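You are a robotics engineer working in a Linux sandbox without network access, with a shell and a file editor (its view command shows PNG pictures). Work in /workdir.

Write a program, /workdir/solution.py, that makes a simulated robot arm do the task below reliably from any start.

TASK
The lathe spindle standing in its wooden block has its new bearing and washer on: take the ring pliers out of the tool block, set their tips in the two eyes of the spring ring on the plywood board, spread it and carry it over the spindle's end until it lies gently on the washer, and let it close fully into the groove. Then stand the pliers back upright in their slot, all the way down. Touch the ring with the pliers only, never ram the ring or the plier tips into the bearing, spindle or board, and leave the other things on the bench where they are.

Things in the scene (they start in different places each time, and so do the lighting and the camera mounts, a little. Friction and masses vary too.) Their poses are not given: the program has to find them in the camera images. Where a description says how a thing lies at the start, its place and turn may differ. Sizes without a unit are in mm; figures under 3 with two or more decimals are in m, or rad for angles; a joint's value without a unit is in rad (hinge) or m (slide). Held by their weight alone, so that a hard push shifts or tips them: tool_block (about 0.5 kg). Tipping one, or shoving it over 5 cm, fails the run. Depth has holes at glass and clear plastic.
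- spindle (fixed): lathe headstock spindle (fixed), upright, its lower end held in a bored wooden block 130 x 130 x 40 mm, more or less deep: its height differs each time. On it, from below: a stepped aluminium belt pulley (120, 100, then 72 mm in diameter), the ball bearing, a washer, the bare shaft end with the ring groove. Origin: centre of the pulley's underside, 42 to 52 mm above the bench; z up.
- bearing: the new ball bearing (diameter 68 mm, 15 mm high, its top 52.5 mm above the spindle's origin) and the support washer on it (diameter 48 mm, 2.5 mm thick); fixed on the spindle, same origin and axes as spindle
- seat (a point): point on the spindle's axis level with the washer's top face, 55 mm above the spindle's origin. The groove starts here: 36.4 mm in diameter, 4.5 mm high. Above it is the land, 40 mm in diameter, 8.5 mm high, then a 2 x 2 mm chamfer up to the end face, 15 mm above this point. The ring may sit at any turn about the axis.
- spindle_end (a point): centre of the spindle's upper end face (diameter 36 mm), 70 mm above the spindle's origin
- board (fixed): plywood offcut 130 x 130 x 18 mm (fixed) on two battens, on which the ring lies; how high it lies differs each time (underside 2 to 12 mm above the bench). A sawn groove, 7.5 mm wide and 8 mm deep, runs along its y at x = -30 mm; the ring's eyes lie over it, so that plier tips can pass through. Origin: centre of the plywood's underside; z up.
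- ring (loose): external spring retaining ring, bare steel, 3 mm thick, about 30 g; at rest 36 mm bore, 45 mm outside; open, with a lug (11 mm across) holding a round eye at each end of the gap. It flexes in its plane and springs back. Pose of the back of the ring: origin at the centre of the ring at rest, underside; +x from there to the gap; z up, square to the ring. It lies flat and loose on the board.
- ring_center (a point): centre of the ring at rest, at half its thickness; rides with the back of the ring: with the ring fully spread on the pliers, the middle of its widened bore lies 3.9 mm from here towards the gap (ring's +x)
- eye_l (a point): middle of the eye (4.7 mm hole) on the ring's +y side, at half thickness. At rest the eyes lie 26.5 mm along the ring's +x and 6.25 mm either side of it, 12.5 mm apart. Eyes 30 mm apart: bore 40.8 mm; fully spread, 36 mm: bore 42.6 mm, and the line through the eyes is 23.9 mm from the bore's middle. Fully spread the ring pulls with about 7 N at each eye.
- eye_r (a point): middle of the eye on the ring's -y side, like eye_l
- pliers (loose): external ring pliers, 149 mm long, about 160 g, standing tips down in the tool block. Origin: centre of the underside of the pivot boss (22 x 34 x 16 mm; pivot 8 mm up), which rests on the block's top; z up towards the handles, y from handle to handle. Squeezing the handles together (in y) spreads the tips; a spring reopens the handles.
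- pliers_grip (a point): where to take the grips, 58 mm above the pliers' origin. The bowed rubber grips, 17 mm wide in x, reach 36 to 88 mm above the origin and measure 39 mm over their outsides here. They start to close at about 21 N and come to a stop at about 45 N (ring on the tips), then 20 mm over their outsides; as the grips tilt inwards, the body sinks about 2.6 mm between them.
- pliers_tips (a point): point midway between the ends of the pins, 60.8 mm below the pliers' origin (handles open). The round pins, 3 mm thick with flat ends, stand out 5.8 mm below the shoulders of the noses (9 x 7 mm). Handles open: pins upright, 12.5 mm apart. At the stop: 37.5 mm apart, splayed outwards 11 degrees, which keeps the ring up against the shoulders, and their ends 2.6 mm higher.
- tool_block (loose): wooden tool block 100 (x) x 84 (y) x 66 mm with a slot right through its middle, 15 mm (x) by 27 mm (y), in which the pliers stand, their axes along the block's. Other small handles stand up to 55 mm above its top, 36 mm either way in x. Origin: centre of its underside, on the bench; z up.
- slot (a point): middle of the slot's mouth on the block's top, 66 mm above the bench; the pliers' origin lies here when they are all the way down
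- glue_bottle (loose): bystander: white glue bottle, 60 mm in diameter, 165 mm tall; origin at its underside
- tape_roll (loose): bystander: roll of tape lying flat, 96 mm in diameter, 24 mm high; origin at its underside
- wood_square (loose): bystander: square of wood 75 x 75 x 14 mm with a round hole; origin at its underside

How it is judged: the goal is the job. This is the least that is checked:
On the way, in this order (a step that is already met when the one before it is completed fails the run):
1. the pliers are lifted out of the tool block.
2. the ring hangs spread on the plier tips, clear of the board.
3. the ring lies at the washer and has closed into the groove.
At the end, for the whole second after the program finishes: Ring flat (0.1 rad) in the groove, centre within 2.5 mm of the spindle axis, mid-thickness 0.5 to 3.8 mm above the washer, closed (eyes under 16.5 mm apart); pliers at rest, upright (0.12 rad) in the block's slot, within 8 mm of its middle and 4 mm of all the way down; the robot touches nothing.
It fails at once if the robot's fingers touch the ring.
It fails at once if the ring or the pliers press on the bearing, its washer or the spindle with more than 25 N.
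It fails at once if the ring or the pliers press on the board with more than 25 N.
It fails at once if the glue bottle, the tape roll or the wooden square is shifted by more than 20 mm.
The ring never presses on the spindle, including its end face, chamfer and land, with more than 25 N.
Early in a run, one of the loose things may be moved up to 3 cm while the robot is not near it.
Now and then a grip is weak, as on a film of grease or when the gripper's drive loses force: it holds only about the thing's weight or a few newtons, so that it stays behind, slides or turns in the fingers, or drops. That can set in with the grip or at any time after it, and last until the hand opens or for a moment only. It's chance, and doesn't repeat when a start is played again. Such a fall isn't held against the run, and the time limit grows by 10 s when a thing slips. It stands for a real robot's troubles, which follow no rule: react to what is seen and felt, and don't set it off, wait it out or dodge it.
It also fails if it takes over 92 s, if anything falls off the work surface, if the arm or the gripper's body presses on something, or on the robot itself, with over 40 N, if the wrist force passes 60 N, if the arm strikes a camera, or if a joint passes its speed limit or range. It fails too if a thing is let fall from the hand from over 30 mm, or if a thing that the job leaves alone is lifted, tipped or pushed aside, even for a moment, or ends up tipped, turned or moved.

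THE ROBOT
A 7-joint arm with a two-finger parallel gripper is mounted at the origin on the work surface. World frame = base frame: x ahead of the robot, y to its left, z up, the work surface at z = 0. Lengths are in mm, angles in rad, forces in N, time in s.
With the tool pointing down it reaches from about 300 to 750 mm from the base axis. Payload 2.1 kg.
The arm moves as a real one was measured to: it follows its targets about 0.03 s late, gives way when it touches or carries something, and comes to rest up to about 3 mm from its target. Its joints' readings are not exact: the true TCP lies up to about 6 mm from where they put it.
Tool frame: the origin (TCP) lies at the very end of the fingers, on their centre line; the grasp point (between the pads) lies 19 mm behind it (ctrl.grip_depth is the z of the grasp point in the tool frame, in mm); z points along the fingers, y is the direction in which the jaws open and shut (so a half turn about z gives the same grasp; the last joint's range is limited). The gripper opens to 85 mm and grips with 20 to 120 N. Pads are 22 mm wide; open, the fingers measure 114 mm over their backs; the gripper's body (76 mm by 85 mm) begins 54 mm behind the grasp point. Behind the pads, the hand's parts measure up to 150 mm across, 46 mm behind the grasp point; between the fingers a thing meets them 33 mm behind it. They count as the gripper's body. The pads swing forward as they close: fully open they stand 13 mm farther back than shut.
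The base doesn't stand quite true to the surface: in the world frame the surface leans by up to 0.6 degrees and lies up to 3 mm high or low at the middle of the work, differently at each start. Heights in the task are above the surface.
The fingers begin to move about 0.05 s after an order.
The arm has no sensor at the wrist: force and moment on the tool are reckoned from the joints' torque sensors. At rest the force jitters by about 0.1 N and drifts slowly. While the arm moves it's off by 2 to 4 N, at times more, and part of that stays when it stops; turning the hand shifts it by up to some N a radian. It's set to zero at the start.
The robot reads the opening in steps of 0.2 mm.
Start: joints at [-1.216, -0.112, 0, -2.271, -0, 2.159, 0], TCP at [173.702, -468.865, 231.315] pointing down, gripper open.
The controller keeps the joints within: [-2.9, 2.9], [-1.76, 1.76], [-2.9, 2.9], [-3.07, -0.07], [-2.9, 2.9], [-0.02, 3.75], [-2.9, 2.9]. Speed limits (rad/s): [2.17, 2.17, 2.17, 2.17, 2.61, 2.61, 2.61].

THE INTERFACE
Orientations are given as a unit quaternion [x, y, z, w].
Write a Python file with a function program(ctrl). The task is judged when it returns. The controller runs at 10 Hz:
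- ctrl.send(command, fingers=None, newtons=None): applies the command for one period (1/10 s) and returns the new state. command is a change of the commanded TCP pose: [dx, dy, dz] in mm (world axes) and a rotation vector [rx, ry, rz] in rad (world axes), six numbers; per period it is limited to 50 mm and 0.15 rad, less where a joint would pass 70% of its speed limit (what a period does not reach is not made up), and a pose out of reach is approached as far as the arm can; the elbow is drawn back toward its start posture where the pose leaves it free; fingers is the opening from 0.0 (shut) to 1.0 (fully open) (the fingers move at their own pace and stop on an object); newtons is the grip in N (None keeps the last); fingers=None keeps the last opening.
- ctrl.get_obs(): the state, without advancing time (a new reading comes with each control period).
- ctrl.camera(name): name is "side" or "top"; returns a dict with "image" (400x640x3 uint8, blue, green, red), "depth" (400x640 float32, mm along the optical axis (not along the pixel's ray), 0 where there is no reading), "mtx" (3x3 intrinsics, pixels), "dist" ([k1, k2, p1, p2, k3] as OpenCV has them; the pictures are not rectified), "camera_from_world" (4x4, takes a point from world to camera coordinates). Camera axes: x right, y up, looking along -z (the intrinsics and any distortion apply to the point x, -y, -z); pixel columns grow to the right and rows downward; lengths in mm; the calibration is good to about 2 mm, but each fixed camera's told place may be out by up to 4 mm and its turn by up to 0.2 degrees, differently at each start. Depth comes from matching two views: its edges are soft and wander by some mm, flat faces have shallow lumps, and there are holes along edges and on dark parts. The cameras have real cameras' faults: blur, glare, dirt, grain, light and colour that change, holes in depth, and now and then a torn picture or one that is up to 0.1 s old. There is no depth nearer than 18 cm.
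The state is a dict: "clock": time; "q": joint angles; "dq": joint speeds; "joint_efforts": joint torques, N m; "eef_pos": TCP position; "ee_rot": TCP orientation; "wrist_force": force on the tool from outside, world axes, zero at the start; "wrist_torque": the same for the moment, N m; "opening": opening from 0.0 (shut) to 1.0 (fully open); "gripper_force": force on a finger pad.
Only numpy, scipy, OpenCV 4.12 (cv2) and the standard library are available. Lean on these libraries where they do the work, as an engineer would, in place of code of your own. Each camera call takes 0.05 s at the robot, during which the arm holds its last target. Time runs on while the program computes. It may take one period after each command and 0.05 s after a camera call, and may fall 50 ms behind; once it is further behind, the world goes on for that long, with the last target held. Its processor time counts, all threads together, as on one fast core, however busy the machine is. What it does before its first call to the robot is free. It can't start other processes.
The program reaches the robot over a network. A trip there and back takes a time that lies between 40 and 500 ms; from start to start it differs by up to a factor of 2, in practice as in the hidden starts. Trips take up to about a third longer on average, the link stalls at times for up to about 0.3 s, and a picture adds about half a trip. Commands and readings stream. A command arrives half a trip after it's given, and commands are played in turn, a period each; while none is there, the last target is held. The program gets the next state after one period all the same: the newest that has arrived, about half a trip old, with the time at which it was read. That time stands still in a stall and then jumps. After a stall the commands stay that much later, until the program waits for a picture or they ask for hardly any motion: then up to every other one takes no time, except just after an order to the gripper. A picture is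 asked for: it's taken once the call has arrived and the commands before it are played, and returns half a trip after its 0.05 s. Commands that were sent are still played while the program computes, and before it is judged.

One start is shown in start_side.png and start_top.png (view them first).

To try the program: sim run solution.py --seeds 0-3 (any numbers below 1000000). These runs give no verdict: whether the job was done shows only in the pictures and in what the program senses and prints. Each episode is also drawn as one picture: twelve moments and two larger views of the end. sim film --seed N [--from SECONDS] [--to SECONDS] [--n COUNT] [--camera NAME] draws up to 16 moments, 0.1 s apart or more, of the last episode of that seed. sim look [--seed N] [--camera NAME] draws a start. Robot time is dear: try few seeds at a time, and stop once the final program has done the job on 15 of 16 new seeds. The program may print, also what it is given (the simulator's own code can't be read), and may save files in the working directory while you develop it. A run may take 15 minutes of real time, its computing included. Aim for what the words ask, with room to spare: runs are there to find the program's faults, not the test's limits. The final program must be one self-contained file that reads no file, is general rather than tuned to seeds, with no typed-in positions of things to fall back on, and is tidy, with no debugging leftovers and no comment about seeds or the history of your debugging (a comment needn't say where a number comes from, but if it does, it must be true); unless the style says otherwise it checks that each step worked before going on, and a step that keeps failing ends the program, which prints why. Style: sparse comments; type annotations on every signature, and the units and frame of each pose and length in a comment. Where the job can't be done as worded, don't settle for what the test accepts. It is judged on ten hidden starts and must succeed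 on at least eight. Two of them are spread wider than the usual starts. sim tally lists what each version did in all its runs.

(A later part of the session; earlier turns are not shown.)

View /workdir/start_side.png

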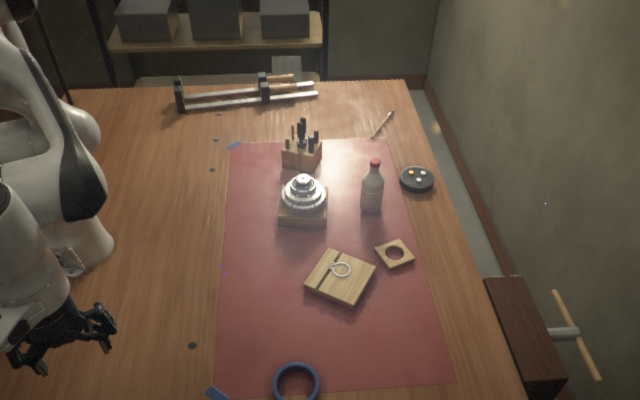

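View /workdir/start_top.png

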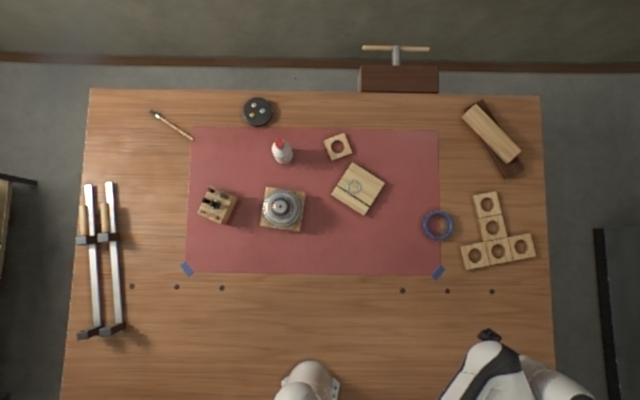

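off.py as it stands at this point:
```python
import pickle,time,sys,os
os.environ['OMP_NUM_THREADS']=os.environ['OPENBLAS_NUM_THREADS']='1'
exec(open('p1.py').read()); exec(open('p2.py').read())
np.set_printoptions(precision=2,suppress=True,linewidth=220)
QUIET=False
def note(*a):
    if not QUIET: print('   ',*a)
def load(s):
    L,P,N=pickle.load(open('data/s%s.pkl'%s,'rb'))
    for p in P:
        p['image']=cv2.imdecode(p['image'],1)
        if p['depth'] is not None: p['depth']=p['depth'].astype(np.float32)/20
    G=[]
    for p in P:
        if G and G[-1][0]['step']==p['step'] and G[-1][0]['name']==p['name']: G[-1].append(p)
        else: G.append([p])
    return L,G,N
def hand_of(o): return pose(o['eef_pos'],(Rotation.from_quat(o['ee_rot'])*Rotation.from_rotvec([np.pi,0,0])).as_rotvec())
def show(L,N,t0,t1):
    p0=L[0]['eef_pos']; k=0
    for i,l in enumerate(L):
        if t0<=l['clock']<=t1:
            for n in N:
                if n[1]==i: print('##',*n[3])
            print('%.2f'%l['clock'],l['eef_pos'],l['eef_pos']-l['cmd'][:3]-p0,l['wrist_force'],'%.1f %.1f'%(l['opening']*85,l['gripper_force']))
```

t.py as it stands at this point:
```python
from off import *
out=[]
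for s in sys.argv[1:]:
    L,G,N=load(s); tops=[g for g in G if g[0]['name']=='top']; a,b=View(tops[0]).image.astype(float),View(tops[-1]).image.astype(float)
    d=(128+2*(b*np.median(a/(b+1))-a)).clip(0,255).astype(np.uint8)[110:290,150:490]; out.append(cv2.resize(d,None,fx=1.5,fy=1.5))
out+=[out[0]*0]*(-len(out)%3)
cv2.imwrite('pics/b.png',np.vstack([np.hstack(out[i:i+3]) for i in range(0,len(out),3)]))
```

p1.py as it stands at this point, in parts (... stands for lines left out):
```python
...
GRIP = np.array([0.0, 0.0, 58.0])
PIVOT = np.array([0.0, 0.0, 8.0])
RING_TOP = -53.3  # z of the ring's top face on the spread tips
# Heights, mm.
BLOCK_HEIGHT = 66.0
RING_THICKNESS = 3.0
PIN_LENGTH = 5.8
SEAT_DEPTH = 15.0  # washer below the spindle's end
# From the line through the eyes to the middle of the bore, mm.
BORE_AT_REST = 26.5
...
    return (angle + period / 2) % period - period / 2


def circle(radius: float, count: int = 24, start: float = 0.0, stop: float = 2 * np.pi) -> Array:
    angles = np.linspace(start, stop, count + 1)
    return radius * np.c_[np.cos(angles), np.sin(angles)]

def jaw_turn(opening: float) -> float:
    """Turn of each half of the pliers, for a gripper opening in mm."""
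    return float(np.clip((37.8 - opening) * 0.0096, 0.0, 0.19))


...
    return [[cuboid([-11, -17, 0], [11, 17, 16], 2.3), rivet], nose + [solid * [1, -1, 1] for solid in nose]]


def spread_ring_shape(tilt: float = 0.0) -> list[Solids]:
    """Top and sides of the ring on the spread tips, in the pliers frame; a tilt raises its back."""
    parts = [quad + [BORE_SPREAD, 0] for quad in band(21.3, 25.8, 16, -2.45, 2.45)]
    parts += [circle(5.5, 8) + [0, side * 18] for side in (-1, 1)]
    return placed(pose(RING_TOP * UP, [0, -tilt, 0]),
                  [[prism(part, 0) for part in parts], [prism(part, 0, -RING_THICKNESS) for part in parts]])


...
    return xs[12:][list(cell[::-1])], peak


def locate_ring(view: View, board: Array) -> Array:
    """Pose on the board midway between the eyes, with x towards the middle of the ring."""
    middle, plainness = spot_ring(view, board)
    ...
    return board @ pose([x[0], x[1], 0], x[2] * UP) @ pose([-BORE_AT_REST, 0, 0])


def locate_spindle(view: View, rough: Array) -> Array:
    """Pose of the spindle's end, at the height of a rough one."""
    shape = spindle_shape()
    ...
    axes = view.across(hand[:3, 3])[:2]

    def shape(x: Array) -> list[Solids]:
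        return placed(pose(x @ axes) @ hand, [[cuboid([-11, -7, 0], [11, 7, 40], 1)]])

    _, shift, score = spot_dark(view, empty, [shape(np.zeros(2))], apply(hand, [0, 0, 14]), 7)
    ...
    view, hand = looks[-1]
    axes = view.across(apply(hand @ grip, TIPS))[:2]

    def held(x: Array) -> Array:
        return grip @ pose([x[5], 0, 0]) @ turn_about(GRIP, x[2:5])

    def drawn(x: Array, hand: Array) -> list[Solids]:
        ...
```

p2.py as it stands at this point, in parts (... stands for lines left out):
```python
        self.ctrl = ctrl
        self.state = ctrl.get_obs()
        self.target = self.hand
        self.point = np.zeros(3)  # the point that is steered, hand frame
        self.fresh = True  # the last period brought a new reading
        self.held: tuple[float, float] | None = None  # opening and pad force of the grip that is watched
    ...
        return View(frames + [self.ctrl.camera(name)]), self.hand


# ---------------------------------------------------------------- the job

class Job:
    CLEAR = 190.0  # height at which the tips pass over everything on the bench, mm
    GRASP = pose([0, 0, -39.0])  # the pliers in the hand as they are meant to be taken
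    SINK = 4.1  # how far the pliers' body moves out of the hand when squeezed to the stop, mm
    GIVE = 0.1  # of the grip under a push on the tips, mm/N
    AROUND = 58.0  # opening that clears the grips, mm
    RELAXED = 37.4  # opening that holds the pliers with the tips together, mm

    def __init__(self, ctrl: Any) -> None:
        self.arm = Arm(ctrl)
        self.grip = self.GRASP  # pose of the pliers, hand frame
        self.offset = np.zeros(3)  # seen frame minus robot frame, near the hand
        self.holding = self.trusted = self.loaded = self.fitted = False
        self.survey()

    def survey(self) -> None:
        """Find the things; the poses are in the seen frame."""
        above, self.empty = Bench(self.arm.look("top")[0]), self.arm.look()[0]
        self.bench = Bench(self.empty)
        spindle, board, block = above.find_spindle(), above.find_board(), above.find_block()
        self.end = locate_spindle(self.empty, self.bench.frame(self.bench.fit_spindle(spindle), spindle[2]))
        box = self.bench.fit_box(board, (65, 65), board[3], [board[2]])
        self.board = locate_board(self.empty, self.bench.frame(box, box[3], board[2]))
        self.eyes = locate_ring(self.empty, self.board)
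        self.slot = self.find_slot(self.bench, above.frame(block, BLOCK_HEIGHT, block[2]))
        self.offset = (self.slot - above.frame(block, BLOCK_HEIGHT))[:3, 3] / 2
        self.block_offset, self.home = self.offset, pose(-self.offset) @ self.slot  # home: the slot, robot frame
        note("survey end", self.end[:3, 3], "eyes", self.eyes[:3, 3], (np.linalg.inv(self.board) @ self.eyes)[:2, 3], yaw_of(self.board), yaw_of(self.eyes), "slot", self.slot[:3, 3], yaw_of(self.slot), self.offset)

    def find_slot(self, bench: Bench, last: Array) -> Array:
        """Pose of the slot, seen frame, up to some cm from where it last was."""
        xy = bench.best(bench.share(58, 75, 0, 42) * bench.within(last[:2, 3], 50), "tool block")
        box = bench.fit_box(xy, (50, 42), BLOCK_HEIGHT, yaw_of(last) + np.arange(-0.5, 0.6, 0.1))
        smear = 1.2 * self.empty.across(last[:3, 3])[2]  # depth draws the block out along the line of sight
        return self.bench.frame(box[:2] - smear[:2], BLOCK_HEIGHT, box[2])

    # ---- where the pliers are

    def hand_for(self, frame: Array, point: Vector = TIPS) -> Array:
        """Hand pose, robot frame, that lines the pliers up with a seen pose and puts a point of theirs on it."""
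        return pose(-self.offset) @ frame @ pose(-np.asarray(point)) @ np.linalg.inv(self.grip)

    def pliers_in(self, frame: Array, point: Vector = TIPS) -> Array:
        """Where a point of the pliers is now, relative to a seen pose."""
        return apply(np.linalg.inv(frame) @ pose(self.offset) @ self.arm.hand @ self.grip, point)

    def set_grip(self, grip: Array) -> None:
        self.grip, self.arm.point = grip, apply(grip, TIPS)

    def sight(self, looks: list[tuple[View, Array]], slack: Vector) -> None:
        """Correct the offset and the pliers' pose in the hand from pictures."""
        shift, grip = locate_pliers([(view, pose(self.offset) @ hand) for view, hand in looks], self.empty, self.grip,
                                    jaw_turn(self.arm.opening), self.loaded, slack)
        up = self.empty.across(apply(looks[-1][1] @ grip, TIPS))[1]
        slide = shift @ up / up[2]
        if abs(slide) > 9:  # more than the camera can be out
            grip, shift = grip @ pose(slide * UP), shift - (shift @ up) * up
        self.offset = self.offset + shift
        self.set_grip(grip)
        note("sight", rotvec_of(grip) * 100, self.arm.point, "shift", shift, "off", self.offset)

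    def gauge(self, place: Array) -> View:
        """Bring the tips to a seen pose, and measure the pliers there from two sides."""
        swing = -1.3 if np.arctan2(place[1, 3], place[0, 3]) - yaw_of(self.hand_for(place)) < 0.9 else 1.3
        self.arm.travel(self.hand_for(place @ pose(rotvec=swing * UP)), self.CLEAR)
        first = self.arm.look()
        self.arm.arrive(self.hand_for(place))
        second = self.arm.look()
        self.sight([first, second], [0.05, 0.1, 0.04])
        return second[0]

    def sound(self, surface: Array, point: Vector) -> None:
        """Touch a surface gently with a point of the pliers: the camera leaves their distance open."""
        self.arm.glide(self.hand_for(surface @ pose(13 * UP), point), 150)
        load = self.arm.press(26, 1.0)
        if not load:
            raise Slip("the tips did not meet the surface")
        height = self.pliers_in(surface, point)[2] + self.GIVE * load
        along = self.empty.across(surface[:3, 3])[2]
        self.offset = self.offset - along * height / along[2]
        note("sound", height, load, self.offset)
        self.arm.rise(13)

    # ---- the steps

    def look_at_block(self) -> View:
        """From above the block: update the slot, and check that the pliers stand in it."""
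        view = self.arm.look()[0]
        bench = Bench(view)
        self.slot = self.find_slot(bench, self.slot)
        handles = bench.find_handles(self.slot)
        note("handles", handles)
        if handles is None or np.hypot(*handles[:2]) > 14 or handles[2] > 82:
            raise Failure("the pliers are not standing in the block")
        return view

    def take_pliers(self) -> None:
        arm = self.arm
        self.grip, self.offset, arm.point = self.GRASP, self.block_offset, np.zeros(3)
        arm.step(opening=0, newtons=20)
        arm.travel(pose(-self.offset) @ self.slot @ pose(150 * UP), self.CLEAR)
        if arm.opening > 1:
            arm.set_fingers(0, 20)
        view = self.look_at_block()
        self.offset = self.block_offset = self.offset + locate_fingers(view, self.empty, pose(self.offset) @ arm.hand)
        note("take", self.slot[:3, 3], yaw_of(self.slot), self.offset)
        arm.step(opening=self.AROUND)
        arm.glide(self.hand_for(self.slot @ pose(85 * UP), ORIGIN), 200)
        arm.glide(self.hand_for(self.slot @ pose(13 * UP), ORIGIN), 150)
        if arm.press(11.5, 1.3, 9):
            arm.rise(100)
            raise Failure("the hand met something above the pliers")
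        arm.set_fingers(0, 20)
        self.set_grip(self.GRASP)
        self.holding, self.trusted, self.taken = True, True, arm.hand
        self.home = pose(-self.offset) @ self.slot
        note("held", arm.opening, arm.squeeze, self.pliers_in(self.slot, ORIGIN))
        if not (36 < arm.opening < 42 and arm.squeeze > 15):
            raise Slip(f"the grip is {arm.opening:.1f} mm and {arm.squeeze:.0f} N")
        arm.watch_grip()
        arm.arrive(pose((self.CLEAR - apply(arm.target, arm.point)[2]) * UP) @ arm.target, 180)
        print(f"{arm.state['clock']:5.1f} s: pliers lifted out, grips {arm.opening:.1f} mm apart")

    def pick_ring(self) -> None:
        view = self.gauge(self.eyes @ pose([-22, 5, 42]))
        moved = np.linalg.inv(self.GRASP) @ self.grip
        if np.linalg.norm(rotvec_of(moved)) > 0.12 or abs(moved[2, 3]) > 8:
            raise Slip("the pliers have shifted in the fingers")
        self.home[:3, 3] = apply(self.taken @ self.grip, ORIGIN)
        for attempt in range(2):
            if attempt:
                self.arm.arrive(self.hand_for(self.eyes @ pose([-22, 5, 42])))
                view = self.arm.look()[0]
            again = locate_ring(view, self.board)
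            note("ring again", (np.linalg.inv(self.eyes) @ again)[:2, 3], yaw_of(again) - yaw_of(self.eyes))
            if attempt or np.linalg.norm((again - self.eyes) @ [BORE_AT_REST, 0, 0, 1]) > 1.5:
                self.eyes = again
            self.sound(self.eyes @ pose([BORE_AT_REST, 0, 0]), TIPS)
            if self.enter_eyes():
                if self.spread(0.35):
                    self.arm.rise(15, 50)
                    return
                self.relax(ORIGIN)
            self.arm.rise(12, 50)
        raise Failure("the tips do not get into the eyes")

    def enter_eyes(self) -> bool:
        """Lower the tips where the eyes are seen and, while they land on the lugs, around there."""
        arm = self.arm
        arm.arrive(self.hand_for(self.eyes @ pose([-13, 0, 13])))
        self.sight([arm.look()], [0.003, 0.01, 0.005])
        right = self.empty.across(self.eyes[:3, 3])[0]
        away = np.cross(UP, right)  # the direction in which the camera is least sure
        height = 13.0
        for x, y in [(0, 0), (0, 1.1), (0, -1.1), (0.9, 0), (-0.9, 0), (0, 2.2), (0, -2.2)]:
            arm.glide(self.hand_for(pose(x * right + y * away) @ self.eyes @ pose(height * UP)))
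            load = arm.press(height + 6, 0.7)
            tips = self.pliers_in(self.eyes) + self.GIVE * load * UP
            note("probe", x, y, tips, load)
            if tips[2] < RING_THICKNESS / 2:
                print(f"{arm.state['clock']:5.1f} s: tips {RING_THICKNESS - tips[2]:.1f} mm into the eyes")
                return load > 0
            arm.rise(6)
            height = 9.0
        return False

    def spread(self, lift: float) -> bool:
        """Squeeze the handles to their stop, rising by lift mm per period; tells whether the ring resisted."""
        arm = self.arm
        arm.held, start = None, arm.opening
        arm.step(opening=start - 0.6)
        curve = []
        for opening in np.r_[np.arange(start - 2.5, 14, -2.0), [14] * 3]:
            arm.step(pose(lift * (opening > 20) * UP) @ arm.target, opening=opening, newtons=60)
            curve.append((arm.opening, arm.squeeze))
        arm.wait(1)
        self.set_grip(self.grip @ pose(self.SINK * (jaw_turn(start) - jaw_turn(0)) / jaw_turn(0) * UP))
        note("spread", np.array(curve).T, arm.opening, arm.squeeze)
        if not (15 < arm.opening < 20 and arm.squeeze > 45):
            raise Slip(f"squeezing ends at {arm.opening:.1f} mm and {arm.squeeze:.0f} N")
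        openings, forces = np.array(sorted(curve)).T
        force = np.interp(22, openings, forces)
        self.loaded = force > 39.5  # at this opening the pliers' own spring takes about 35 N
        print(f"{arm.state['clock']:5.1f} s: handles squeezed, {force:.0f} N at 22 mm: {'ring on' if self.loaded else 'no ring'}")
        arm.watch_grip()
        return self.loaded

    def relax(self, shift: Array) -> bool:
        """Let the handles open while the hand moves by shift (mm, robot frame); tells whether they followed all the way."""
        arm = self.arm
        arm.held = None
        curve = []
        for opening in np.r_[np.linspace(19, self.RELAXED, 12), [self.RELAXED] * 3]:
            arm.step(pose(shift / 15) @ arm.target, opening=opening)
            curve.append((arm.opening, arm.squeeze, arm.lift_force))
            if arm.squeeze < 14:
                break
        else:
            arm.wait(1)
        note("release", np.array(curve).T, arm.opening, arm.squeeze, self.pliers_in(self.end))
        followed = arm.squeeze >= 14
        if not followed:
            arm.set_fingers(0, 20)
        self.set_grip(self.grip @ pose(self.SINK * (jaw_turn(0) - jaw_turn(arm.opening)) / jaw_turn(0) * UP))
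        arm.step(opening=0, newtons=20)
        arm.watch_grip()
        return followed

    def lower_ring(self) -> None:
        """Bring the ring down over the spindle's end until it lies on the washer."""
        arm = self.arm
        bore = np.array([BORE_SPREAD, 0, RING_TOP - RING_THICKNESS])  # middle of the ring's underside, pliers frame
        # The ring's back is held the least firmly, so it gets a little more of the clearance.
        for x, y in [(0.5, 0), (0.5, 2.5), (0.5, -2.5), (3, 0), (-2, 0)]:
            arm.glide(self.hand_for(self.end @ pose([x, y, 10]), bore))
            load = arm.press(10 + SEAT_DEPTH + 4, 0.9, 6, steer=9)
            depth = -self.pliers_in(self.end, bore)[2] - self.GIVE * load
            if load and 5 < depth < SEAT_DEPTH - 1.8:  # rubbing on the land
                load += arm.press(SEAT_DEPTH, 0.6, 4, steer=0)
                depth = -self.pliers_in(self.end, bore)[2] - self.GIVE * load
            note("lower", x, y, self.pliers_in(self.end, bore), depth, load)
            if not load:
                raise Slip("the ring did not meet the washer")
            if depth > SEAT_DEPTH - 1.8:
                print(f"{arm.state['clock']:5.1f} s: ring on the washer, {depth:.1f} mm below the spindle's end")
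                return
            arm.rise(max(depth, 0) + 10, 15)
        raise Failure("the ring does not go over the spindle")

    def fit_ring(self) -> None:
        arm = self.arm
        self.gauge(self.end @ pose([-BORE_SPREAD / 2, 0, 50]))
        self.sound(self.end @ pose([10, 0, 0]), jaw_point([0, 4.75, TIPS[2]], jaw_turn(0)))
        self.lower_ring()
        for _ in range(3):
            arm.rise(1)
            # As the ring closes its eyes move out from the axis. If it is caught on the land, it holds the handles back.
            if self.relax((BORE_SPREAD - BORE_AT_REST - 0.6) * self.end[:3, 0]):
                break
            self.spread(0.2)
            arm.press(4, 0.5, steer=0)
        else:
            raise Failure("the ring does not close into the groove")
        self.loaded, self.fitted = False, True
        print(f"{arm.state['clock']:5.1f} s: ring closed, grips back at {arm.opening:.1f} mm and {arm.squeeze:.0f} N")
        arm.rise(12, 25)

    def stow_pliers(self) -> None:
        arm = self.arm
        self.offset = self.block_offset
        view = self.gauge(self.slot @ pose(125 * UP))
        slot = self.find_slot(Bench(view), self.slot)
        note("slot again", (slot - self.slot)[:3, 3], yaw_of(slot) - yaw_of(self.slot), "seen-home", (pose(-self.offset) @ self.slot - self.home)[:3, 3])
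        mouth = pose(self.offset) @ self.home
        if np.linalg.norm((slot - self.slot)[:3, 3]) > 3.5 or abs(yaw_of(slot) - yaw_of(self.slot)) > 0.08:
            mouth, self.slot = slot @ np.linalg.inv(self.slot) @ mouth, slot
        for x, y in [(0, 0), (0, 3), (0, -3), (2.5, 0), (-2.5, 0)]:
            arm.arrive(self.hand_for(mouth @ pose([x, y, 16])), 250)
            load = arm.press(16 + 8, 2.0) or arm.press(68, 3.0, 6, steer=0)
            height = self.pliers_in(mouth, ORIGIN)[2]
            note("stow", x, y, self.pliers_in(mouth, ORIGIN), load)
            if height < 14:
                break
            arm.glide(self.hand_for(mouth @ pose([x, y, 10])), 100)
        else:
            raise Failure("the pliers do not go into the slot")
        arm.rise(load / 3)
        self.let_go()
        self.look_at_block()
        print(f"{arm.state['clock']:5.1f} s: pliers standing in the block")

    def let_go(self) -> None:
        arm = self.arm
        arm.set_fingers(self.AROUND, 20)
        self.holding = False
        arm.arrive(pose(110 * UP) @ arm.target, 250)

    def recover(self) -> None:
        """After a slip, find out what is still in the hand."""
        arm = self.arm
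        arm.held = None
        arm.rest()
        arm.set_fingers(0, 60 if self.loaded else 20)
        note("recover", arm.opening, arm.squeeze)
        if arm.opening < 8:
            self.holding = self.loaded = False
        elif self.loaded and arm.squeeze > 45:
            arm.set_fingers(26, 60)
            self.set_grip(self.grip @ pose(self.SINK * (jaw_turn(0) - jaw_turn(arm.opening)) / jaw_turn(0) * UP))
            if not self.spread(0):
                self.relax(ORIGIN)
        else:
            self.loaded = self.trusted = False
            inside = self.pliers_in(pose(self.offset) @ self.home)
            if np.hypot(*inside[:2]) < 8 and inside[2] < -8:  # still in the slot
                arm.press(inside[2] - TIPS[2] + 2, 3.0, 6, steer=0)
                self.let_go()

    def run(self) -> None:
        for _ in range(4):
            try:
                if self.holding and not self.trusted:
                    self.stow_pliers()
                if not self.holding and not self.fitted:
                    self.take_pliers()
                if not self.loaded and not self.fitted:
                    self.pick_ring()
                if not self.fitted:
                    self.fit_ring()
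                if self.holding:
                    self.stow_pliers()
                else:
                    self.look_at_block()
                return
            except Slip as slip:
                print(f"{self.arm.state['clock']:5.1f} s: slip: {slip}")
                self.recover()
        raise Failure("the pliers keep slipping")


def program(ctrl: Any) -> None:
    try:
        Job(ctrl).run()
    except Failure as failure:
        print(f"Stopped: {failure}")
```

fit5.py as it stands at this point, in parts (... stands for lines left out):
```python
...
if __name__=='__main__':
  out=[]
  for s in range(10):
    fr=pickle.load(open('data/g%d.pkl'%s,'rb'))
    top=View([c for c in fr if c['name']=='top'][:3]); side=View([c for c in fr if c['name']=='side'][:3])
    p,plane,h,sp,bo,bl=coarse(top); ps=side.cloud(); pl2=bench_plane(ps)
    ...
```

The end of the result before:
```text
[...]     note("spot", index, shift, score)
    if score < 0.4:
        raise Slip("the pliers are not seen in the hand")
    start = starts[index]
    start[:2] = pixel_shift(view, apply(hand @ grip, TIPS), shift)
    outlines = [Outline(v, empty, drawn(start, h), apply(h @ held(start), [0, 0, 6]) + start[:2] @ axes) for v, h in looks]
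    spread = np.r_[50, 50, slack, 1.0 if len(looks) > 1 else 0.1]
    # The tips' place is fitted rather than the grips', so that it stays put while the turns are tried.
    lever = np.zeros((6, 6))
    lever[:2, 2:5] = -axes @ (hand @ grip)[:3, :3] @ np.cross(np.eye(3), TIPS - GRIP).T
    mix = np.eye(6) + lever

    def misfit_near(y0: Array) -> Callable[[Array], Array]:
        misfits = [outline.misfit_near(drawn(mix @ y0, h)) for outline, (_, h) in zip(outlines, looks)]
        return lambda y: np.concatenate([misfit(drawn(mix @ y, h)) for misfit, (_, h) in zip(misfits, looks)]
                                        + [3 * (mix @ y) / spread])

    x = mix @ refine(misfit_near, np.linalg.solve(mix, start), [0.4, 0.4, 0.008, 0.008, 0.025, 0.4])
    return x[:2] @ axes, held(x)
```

```bash
cd /workdir; python3 - <<'E'
s=open('p1.py').read()
a=s.index('def locate_ring'); b=s.index('def locate_spindle')
s=s[:a]+'''def locate_ring(view: View, board: Array) -> Array | None:
    """x, y (mm) of the ring's middle and its turn (0: gap towards the groove) in the board frame, if it is seen."""
    middle, plainness = spot_ring(view, board)
    note("plainness", plainness)
    if plainness < 0.65:
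        return None
    patch = Patch(view, apply(board, prism(circle(40) + middle, 0)), 0)
    local = view.on_plane(patch.pixels, board)[:, :2]
    use = (np.abs(local).max(1) < 61) & (np.abs(local - middle).max(1) < 38)
    colour, local = patch.cut(view).reshape(-1, 3)[use], local[use]
    channels = [colour @ LUMA, colour[:, 2] - colour[:, 0]]
    stripes = np.exp(-0.5 * ((local[:, :1] - np.arange(local[:, 0].min(), local[:, 0].max() + 2, 2)) / 1.5) ** 2)
    s = (local - middle) / 30
    wood = np.c_[stripes / stripes.sum(1, keepdims=True), s[:, 1], s[:, 1] ** 2, s[:, 0] * s[:, 1]]
    body, lugs = ring_outline()
    shape = [[prism(q, RING_THICKNESS) for q in body], [prism(q, RING_THICKNESS) for q in lugs],
             [prism(q, 0, RING_THICKNESS) for q in body + lugs]]

    def bases(x: Array) -> list[Array]:
        sharp = patch.cover(placed(board @ pose([x[0], x[1], 0], (np.pi + x[2]) * UP), shape))
        soft = cv2.GaussianBlur(sharp.reshape(*patch.shape, -1), (0, 0), 0.85).reshape(sharp.shape)  # hue is blurred more
        return [np.c_[c, c[:, :1] * s, wood * (1 - c.sum(1, keepdims=True))] for c in (sharp[use], soft[use])]

    def misfit_near(x0: Array) -> Callable[[Array], Array]:
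        weights = [robust_weight(b, c, 1 / np.sqrt(1 + 8 * b[:, :3].sum(1))) for b, c in zip(bases(x0), channels)]
        return lambda x: np.concatenate([unexplained(b, c, w) * w for b, c, w in zip(bases(x), channels, weights)])

    def roughness(turn: float) -> float:
        return sum(np.log(np.abs(unexplained(b, c, np.ones(len(c)))).mean()) for b, c in zip(bases(np.r_[middle, turn]), channels))

    turn = min(np.arange(-12, 12) * np.pi / 12, key=roughness)
    return refine(misfit_near, [*middle, turn], [0.4, 0.4, 0.02])


'''+s[b:]
s=s.replace("cuboid([-11, -7, 0], [11, 7, 40], 1)","cuboid([-11, -10, 0], [11, 10, 40], 1)")
s=s.replace('''    def held(x: Array) -> Array:
''','''    def held(x: Array) -> Array:  # x: shift right and up, roll, pitch, yaw, and offset along the pads
''')
open('p1.py','w').write(s)

s=open('p2.py').read()
s=s[:s.index('# ---------------------------------------------------------------- the job')]
s=s.replace("self.point = np.zeros(3)  #","self.point = ORIGIN  #")
s+='''# ---------------------------------------------------------------- the job

class Job:
    CLEAR = 190.0  # height at which the tips pass over everything on the bench, mm
    GRASP = pose([0, 0, -40.5])  # the pliers as they are meant to be taken, hand frame
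    SINK = 4.1  # how far the pliers' body moves out of the hand when squeezed to the stop, mm
    GIVE = 0.1  # of the grip under a push on the tips, mm/N
    AROUND = 58.0  # opening that clears the grips, mm
    RELAXED = 37.4  # opening that holds the pliers with their tips together, mm

    def __init__(self, ctrl: Any) -> None:
        self.arm = Arm(ctrl)
        above, self.empty = Bench(self.arm.look("top")[0]), self.arm.look()[0]
        self.bench = Bench(self.empty)
        spindle, board, block = above.find_spindle(), above.find_board(), above.find_block()
        box, slot_from_above = self.bench.fit_box(board, (65, 65), board[3], [board[2]]), above.frame(block, BLOCK_HEIGHT, block[2])
        # Poses in the seen frame: the spindle's end, the board's top and the slot's mouth.
        self.end = locate_spindle(self.empty, self.bench.frame(self.bench.fit_spindle(spindle), spindle[2]))
        self.board = locate_board(self.empty, self.bench.frame(box, box[3], board[2]))
        self.slot = self.find_slot(self.bench, slot_from_above)
        self.ring = locate_ring(self.empty, self.board)  # board frame
        # Seen frame minus robot frame, mm: near the hand and at the block. At first, halfway between the cameras.
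        self.offset = self.block_offset = (self.slot - slot_from_above)[:3, 3] / 2
        self.home = pose(-self.offset) @ self.slot  # the slot's mouth, robot frame
        self.taken = self.arm.hand  # the hand when it last closed on the pliers, robot frame
        self.grip = self.GRASP  # the pliers, hand frame
        self.turn = 0.0  # of the jaws, when the grip was last updated
        self.holding = False  # the pliers are in the hand
        self.firm = False  # and their grip can be relied on
        self.loaded = False  # the ring is spread on the tips
        self.seated = False  # it has been lowered on to the washer
        self.fitted = False  # it has closed into the groove
        note("survey end", self.end[:3, 3], "ring", self.ring, "slot", self.slot[:3, 3], yaw_of(self.slot), self.offset)

    def report(self, text: str) -> None:
        print(f"{self.arm.state['clock']:5.1f} s: {text}")

    # ---- where things are

    def find_slot(self, bench: Bench, last: Array) -> Array:
        """Pose of the slot, seen frame, up to some cm from where it last was."""
        xy = bench.best(bench.share(58, 75, 0, 42) * bench.within(last[:2, 3], 50), "tool block")
        box = bench.fit_box(xy, (50, 42), BLOCK_HEIGHT, yaw_of(last) + np.arange(-0.5, 0.6, 0.1))
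        smear = 1.2 * self.empty.across(last[:3, 3])[2]  # depth draws the block out along the line of sight
        return self.bench.frame(box[:2] - smear[:2], BLOCK_HEIGHT, box[2])

    def look_at_block(self) -> View:
        """Update the slot's pose, and check that the pliers stand in it."""
        view = self.arm.look()[0]
        bench = Bench(view)
        self.slot = self.find_slot(bench, self.slot)
        handles = bench.find_handles(self.slot)
        note("handles", handles)
        if handles is None or np.hypot(*handles[:2]) > 14 or handles[2] > 82:
            raise Failure("the pliers are not standing in the block")
        return view

    def find_eyes(self, view: View) -> Array:
        """Seen pose on the board midway between the eyes, with x towards the ring's middle."""
        ring = locate_ring(view, self.board)
        note("ring again", ring)
        if ring is None and self.ring is None:
            raise Failure("the ring is not on the board")
        if ring is None:
            ring = self.ring
        elif self.ring is not None and (np.abs(ring - self.ring) < [1.2, 1.2, 0.1]).all():
            ring = (ring + self.ring) / 2
        self.ring = None
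        return self.board @ pose([ring[0], ring[1], 0], ring[2] * UP) @ pose([-BORE_AT_REST, 0, 0])

    def hand_for(self, frame: Array, point: Vector = TIPS) -> Array:
        """Hand pose, robot frame, that lines the pliers up with a seen pose and puts a point of theirs on it."""
        return pose(-self.offset) @ frame @ pose(-np.asarray(point)) @ np.linalg.inv(self.grip)

    def pliers_in(self, frame: Array, point: Vector = TIPS) -> Array:
        """Where a point of the pliers is now, relative to a seen pose."""
        return apply(np.linalg.inv(frame) @ pose(self.offset) @ self.arm.hand @ self.grip, point)

    def set_grip(self, grip: Array) -> None:
        """Take a pose of the pliers in the hand, allowing for any squeezing since the last one."""
        turn = jaw_turn(self.arm.opening)
        self.grip, self.turn = grip @ pose(self.SINK * (self.turn - turn) / FULL_TURN * UP), turn
        self.arm.point = apply(self.grip, TIPS)

    def sight(self, looks: list[tuple[View, Array]], slack: Vector) -> float:
        """Correct the offset and the grip from pictures; gives how far the tips were from where they were expected."""
        shift, grip = locate_pliers([(view, pose(self.offset) @ hand) for view, hand in looks], self.empty, self.grip,
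                                    self.turn, self.loaded, slack)
        hand = looks[-1][1]
        surprise = np.linalg.norm(shift + apply(hand @ grip, TIPS) - apply(hand @ self.grip, TIPS))
        up = self.empty.across(apply(hand @ grip, TIPS))[1]
        if abs(shift @ up) > 8:  # more than the camera can be out, so the pliers have slid
            grip, shift = grip @ pose(shift @ up / up[2] * UP), shift - (shift @ up) * up
        self.offset = self.offset + shift
        self.set_grip(grip)
        note("sight", rotvec_of(grip) * 100, self.arm.point, "shift", shift, "off", self.offset, surprise)
        return float(surprise)

    def gauge(self, place: Array) -> View:
        """Bring the tips to a seen pose, and measure the pliers there from two sides."""
        wrist = np.arctan2(place[1, 3], place[0, 3]) - yaw_of(self.hand_for(place))
        self.arm.travel(self.hand_for(place @ pose(rotvec=(-1.3 if wrist < 0.9 else 1.3) * UP)), self.CLEAR)
        first = self.arm.look()
        self.arm.arrive(self.hand_for(place))
        second = self.arm.look()
        self.sight([first, second], [0.05, 0.1, 0.04])
        return second[0]

    def sound(self, surface: Array, point: Vector) -> None:
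        """Touch a surface gently with a point of the pliers, since the camera leaves their distance open."""
        self.arm.glide(self.hand_for(surface @ pose(14 * UP), point), 150)
        load = self.arm.press(26, 1.0)
        if not load:
            raise Slip("the tips did not meet the surface")
        height = self.pliers_in(surface, point)[2] + self.GIVE * load
        along = self.empty.across(surface[:3, 3])[2]
        self.offset = self.offset - along * height / along[2]
        note("sound", height, load, self.offset)
        self.arm.rise(13)

    # ---- working the handles

    def spread(self, lift: float) -> bool:
        """Squeeze the handles to their stop, rising by lift mm per period; tells whether the ring resisted."""
        arm = self.arm
        arm.held, start = None, arm.opening
        arm.step(opening=start - 0.6)
        curve = []
        for opening in np.r_[np.arange(start - 2.5, 14, -2.0), [14] * 3]:
            arm.step(pose(lift * (opening > 20) * UP) @ arm.target, opening=opening, newtons=60)
            curve.append((arm.opening, arm.squeeze))
        arm.set_fingers(14, 60)
        self.set_grip(self.grip)
        note("spread", np.array(curve).T, arm.opening, arm.squeeze)
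        if not (15 < arm.opening < 20 and arm.squeeze > 45):
            raise Slip(f"squeezing ended at {arm.opening:.1f} mm and {arm.squeeze:.0f} N")
        # The pliers' own spring takes about 21 N at 38 mm and 0.9 N more for each mm.
        extra = [force - 21 - 0.9 * (38 - opening) for opening, force in curve if 20.5 < opening < 26]
        self.loaded = not extra or np.mean(extra) > 3
        self.report(f"handles squeezed, ring {'on' if self.loaded else 'not on'} ({np.mean(extra or 0):.1f} N over the spring)")
        arm.watch_grip()
        return self.loaded

    def relax(self, shift: Array) -> bool:
        """Let the handles open while the hand moves by shift (mm, robot frame); tells whether they followed all the way."""
        arm = self.arm
        arm.held = None
        openings = np.r_[np.linspace(19, self.RELAXED, 12), [self.RELAXED] * 12]
        for count, opening in enumerate(openings):
            arm.step(pose(shift / 12 * (count < 12)) @ arm.target, opening=opening)
            if arm.squeeze < 14 or arm.opening > self.RELAXED - 0.3:
                break
        note("release", arm.opening, arm.squeeze, self.pliers_in(self.end))
        followed = arm.squeeze >= 14 and arm.opening > self.RELAXED - 0.3
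        arm.set_fingers(0, 20)
        self.set_grip(self.grip)
        arm.watch_grip()
        return followed

    def let_go(self) -> None:
        self.arm.set_fingers(self.AROUND, 20)
        self.holding = False
        self.arm.arrive(pose(110 * UP) @ self.arm.target, 250)

    # ---- the steps

    def take_pliers(self) -> None:
        arm = self.arm
        self.grip, self.turn, self.offset, arm.point = self.GRASP, 0.0, self.block_offset, ORIGIN
        arm.step(opening=0, newtons=20)
        arm.travel(pose(-self.offset) @ self.slot @ pose(150 * UP), self.CLEAR)
        if arm.opening > 1:
            arm.set_fingers(0, 20)
        view = self.look_at_block()
        self.offset = self.block_offset = self.offset + locate_fingers(view, self.empty, pose(self.offset) @ arm.hand)
        note("take", self.slot[:3, 3], yaw_of(self.slot), self.offset)
        arm.step(opening=self.AROUND)
        arm.glide(self.hand_for(self.slot @ pose(85 * UP), ORIGIN), 200)
        arm.glide(self.hand_for(self.slot @ pose(13 * UP), ORIGIN), 150)
        if arm.press(11.5, 1.3, 9):
            raise Failure("the hand met something on its way down around the pliers")
        arm.set_fingers(0, 20)
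        self.holding, self.firm, self.taken, self.home = True, True, arm.hand, pose(-self.offset) @ self.slot
        self.set_grip(self.GRASP)
        note("held", arm.opening, arm.squeeze, self.pliers_in(self.slot, ORIGIN))
        if not (36 < arm.opening < 42 and arm.squeeze > 15):
            raise Slip(f"the grip is {arm.opening:.1f} mm and {arm.squeeze:.0f} N")
        arm.watch_grip()
        arm.arrive(pose((self.CLEAR - apply(arm.target, arm.point)[2]) * UP) @ arm.target, 180)
        self.report(f"pliers lifted out, grips {arm.opening:.1f} mm apart")

    def pick_ring(self) -> None:
        arm = self.arm
        away = np.cross(UP, self.empty.across(self.board[:3, 3])[0])
        perch = pose(25 * away + 42 * UP) @ self.board  # from here the pliers hide nothing of the ring
        view = self.gauge(perch)
        moved = np.linalg.inv(self.GRASP) @ self.grip
        if np.linalg.norm(rotvec_of(moved)) > 0.15 or abs(moved[2, 3]) > 8:
            raise Slip("the pliers have shifted in the fingers")
        stood = apply(self.taken @ self.grip, ORIGIN)  # marks the slot better than the camera does
        if np.linalg.norm(stood - self.home[:3, 3]) < 4:
            self.home[:3, 3] = stood
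        for attempt in range(2):
            if attempt:
                arm.rise(15, 50)
                arm.arrive(self.hand_for(perch))
                view = arm.look()[0]
            eyes = self.find_eyes(view)
            self.sound(eyes @ pose([BORE_AT_REST, 0, 0]), TIPS)
            if self.enter_eyes(eyes, away):
                if self.spread(0.35):
                    arm.rise(15, 50)
                    return
                self.relax(ORIGIN)
        raise Failure("the tips do not get into the eyes")

    def enter_eyes(self, eyes: Array, away: Array) -> bool:
        """Lower the tips where the eyes are seen and, while they land on the lugs, around there:
        first along away, the level direction of sight, in which the camera is least sure."""
        arm, height = self.arm, 13.0
        arm.arrive(self.hand_for(eyes @ pose([-13, 0, height])))
        if self.sight([arm.look()], [0.003, 0.01, 0.005]) > 3:
            raise Slip("the pliers gave way in the fingers")
        for x, y in [(0, 0), (0, 1.2), (0, -1.2), (1.1, 0), (-1.1, 0), (0, 2.4), (0, -2.4)]:
            arm.glide(self.hand_for(pose(x * np.cross(away, UP) + y * away) @ eyes @ pose(height * UP)))
            load = arm.press(height + 6, 0.7)
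            depth = RING_THICKNESS - self.pliers_in(eyes)[2] - self.GIVE * load
            note("probe", x, y, self.pliers_in(eyes), depth, load)
            if depth > RING_THICKNESS / 2:
                self.report(f"tips {depth:.1f} mm into the eyes")
                return load > 0
            arm.rise(7)
            height = 9.0
        return False

    def lower_ring(self) -> None:
        """Bring the ring down over the spindle's end until it lies on the washer."""
        arm = self.arm
        bore = np.array([BORE_SPREAD, 0, RING_TOP - RING_THICKNESS])  # middle of the ring's underside, pliers frame
        # The ring's back is held the least firmly, so it gets a little more of the clearance.
        for x, y in [(0.5, 0), (0.5, 2.5), (0.5, -2.5), (-2, 0), (3, 0)]:
            arm.glide(self.hand_for(self.end @ pose([x, y, 10]), bore))
            load = arm.press(10 + SEAT_DEPTH + 4, 0.9, 6, steer=9)
            depth = -self.pliers_in(self.end, bore)[2] - self.GIVE * load
            if load and 5 < depth < SEAT_DEPTH - 1.8:  # rubbing on the land
                load += arm.press(SEAT_DEPTH, 0.6, 4, steer=0)
                depth = -self.pliers_in(self.end, bore)[2] - self.GIVE * load
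            note("lower", x, y, self.pliers_in(self.end, bore), depth, load)
            if not load:
                raise Slip("the ring did not meet the washer")
            if depth > SEAT_DEPTH - 1.8:
                self.seated = True
                self.report(f"ring on the washer, {depth:.1f} mm below the spindle's end")
                return
            arm.rise(max(depth, 0) + 10, 20)
        raise Failure("the ring does not go over the spindle")

    def fit_ring(self) -> None:
        arm = self.arm
        if not self.seated:
            self.gauge(self.end @ pose([-BORE_SPREAD / 2, 0, 50]))
            self.sound(self.end @ pose([10, 0, 0]), jaw_point([0, 4.75, TIPS[2]], FULL_TURN))  # one pin's lowest edge
            self.lower_ring()
        for _ in range(3):
            arm.rise(1)
            # As the ring closes, its eyes move out from the axis. Caught on the land, it would hold the handles back.
            if self.relax((BORE_SPREAD - BORE_AT_REST - 0.6) * self.end[:3, 0]):
                self.loaded, self.fitted = False, True
                self.report(f"ring closed, grips back at {arm.opening:.1f} mm and {arm.squeeze:.0f} N")
                arm.rise(12, 25)
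                return
            self.spread(0.2)
            arm.press(4, 0.5, steer=0)
        raise Failure("the ring does not close into the groove")

    def stow_pliers(self) -> None:
        arm = self.arm
        self.offset = self.block_offset
        slot = self.find_slot(Bench(self.gauge(self.slot @ pose(125 * UP))), self.slot)
        note("slot again", (slot - self.slot)[:3, 3], yaw_of(slot) - yaw_of(self.slot), "seen-home", (pose(-self.offset) @ self.slot - self.home)[:3, 3])
        if np.linalg.norm((slot - self.slot)[:3, 3]) > 2.5 or abs(yaw_of(slot) - yaw_of(self.slot)) > 0.08:
            self.home, self.slot = slot @ np.linalg.inv(self.slot) @ self.home, slot
        mouth = pose(self.offset) @ self.home
        for x, y in [(0, 0), (0, 3), (0, -3), (2.5, 0), (-2.5, 0)]:
            arm.arrive(self.hand_for(mouth @ pose([x, y, 16])), 250)
            load = arm.press(16 + 8, 2.0) or arm.press(68, 3.0, 6, steer=0)
            note("stow", x, y, self.pliers_in(mouth, ORIGIN), load)
            if self.pliers_in(mouth, ORIGIN)[2] < 14:
                arm.rise(load / 3)
                self.let_go()
                return
            arm.glide(self.hand_for(mouth @ pose([x, y, 10])), 100)
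        raise Failure("the pliers do not go into the slot")

    def recover(self) -> None:
        """After a slip, find out what is still in the hand."""
        arm = self.arm
        arm.held = None
        arm.wait(2)
        arm.set_fingers(0, 60 if self.loaded else 20)
        self.set_grip(self.grip)
        note("recover", arm.opening, arm.squeeze)
        if self.seated and (arm.opening > 35 or arm.opening < 8):  # the handles have opened over the groove
            self.fitted = True
        if arm.opening < 8:
            self.holding = self.loaded = False
        elif self.loaded and not self.fitted and arm.squeeze > 45:
            if not self.seated:
                arm.rise(15, 50)
                arm.set_fingers(28, 60)
                if not self.spread(0):
                    self.relax(ORIGIN)
        else:
            self.loaded = self.firm = False
            lifted = (arm.hand - self.taken)[:3, 3]
            if np.hypot(*lifted[:2]) < 6 and lifted[2] < 90:  # not yet clear of the block: straight back down
                arm.press(lifted[2] - 3, 3.0, 6, steer=0)
                if arm.hand[2, 3] - self.taken[2, 3] < 50:
                    self.let_go()
                    return
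            arm.rise(20, 50)
            arm.arrive(pose(max(self.CLEAR - apply(arm.target, arm.point)[2], 0) * UP) @ arm.target, 200)

    def run(self) -> None:
        for _ in range(4):
            try:
                if not self.fitted:
                    if self.holding and not self.firm:
                        self.stow_pliers()
                    if not self.holding:
                        self.take_pliers()
                    if not self.loaded:
                        self.pick_ring()
                    self.fit_ring()
                if self.holding:
                    self.stow_pliers()
                self.look_at_block()
                self.report("done: the pliers stand in the block")
                return
            except Slip as slip:
                self.report(f"slip: {slip}")
                self.recover()
        raise Failure("the pliers keep slipping")


def program(ctrl: Any) -> None:
    try:
        Job(ctrl).run()
    except Failure as failure:
        print(f"Stopped: {failure}")
'''
open('p2.py','w').write(s)
s=open('p1.py').read()
s=s.replace("# Heights, mm.","FULL_TURN = 0.19  # of each half of the pliers at the stop\n# Heights, mm.").replace("0.0096, 0.0, 0.19)","0.0096, 0.0, FULL_TURN)")
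s=s.replace('''def spread_ring_shape(tilt: float = 0.0) -> list[Solids]:
    """Top and sides of the ring on the spread tips, in the pliers frame; a tilt raises its back."""''','''def spread_ring_shape() -> list[Solids]:
    """Top and sides of the ring on the spread tips, in the pliers frame."""''').replace('''    return placed(pose(RING_TOP * UP, [0, -tilt, 0]),
                  [[prism(part, 0) for part in parts], [prism(part, 0, -RING_THICKNESS) for part in parts]])''','''    return [[prism(part, RING_TOP) for part in parts], [prism(part, RING_TOP, RING_TOP - RING_THICKNESS) for part in parts]]''')
a=s.index('def wrap('); s=s[:a]+s[s.index('def circle('):]
s=s.replace("PIN_LENGTH = 5.8\n","")
open('p1.py','w').write(s)
E
cat > t.py <<'E'
import off
from off import *
off.QUIET=True
for s in range(10):
    fr=pickle.load(open('data/g%d.pkl'%s,'rb'))
    top=View([c for c in fr if c['name']=='top'][:3]); side=View([c for c in fr if c['name']=='side'][:3])
    a,b=Bench(top),Bench(side); bo=a.find_board(); bo2=b.fit_box(bo,(65,65),bo[3],[bo[2]])
    board=locate_board(side,b.frame(bo2,bo2[3],bo[2])); t=time.process_time(); r=locate_ring(side,board); t=time.process_time()-t
    e=spot_ring(View([g for g in load(s)[1] if g[0]['name']=='side'][-1]),board)[1] if 1<=s<=7 else 0
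    print(s,r*[1,1,100],'%.2f empty %.2f t %.2f'%(spot_ring(side,board)[1],e,t))
# reach: wrist height from the start pose, then the highest TCP for each radius
def fk(q):
    T=np.eye(4)
    for (a,d,al),th in zip([(0,333,0),(0,0,-1),(0,316,1),(82.5,0,1),(-82.5,384,-1),(0,0,1),(88,0,1)],q): T=T@pose([a,0,0],[al*np.pi/2,0,0])@pose([0,0,d],[0,0,th])
    return T
w=fk([-1.216,-.112,0,-2.271,0,2.159,0])[2,3]-231.3
R=np.hypot(316,82.5)+np.hypot(384,82.5)
for r in (650,700,730,750,770): print(r,333+np.sqrt(R*R-(r-88)**2)-w)
E
python3 t.py
```

```text
0 [ -4.03 -11.97  -0.01] 1.60 empty 0.00 t 0.06
1 [ -4.58 -16.46   4.83] 2.11 empty 0.76 t 0.12
2 [-3.14 -4.62  0.21] 1.67 empty 0.62 t 0.09
3 [-3.74  9.93  3.05] 1.55 empty 0.67 t 0.10
4 [ -2.48 -19.25   0.87] 1.74 empty 0.65 t 0.11
5 [-2.33  8.27  0.27] 1.75 empty 0.58 t 0.11
6 [-2.47 -4.58 -4.82] 2.16 empty 0.53 t 0.17
7 [-3.59  4.81 -5.43] 0.97 empty 0.66 t 0.12
8 [-2.96  2.79 -1.  ] 1.40 empty 0.00 t 0.07
9 [-4.04 10.03  1.66] 1.61 empty 0.00 t 0.09
650 501.52171667507724
700 430.5495276073862
730 377.0029383565803
750 333.96532469751224
770 281.286864017201
```

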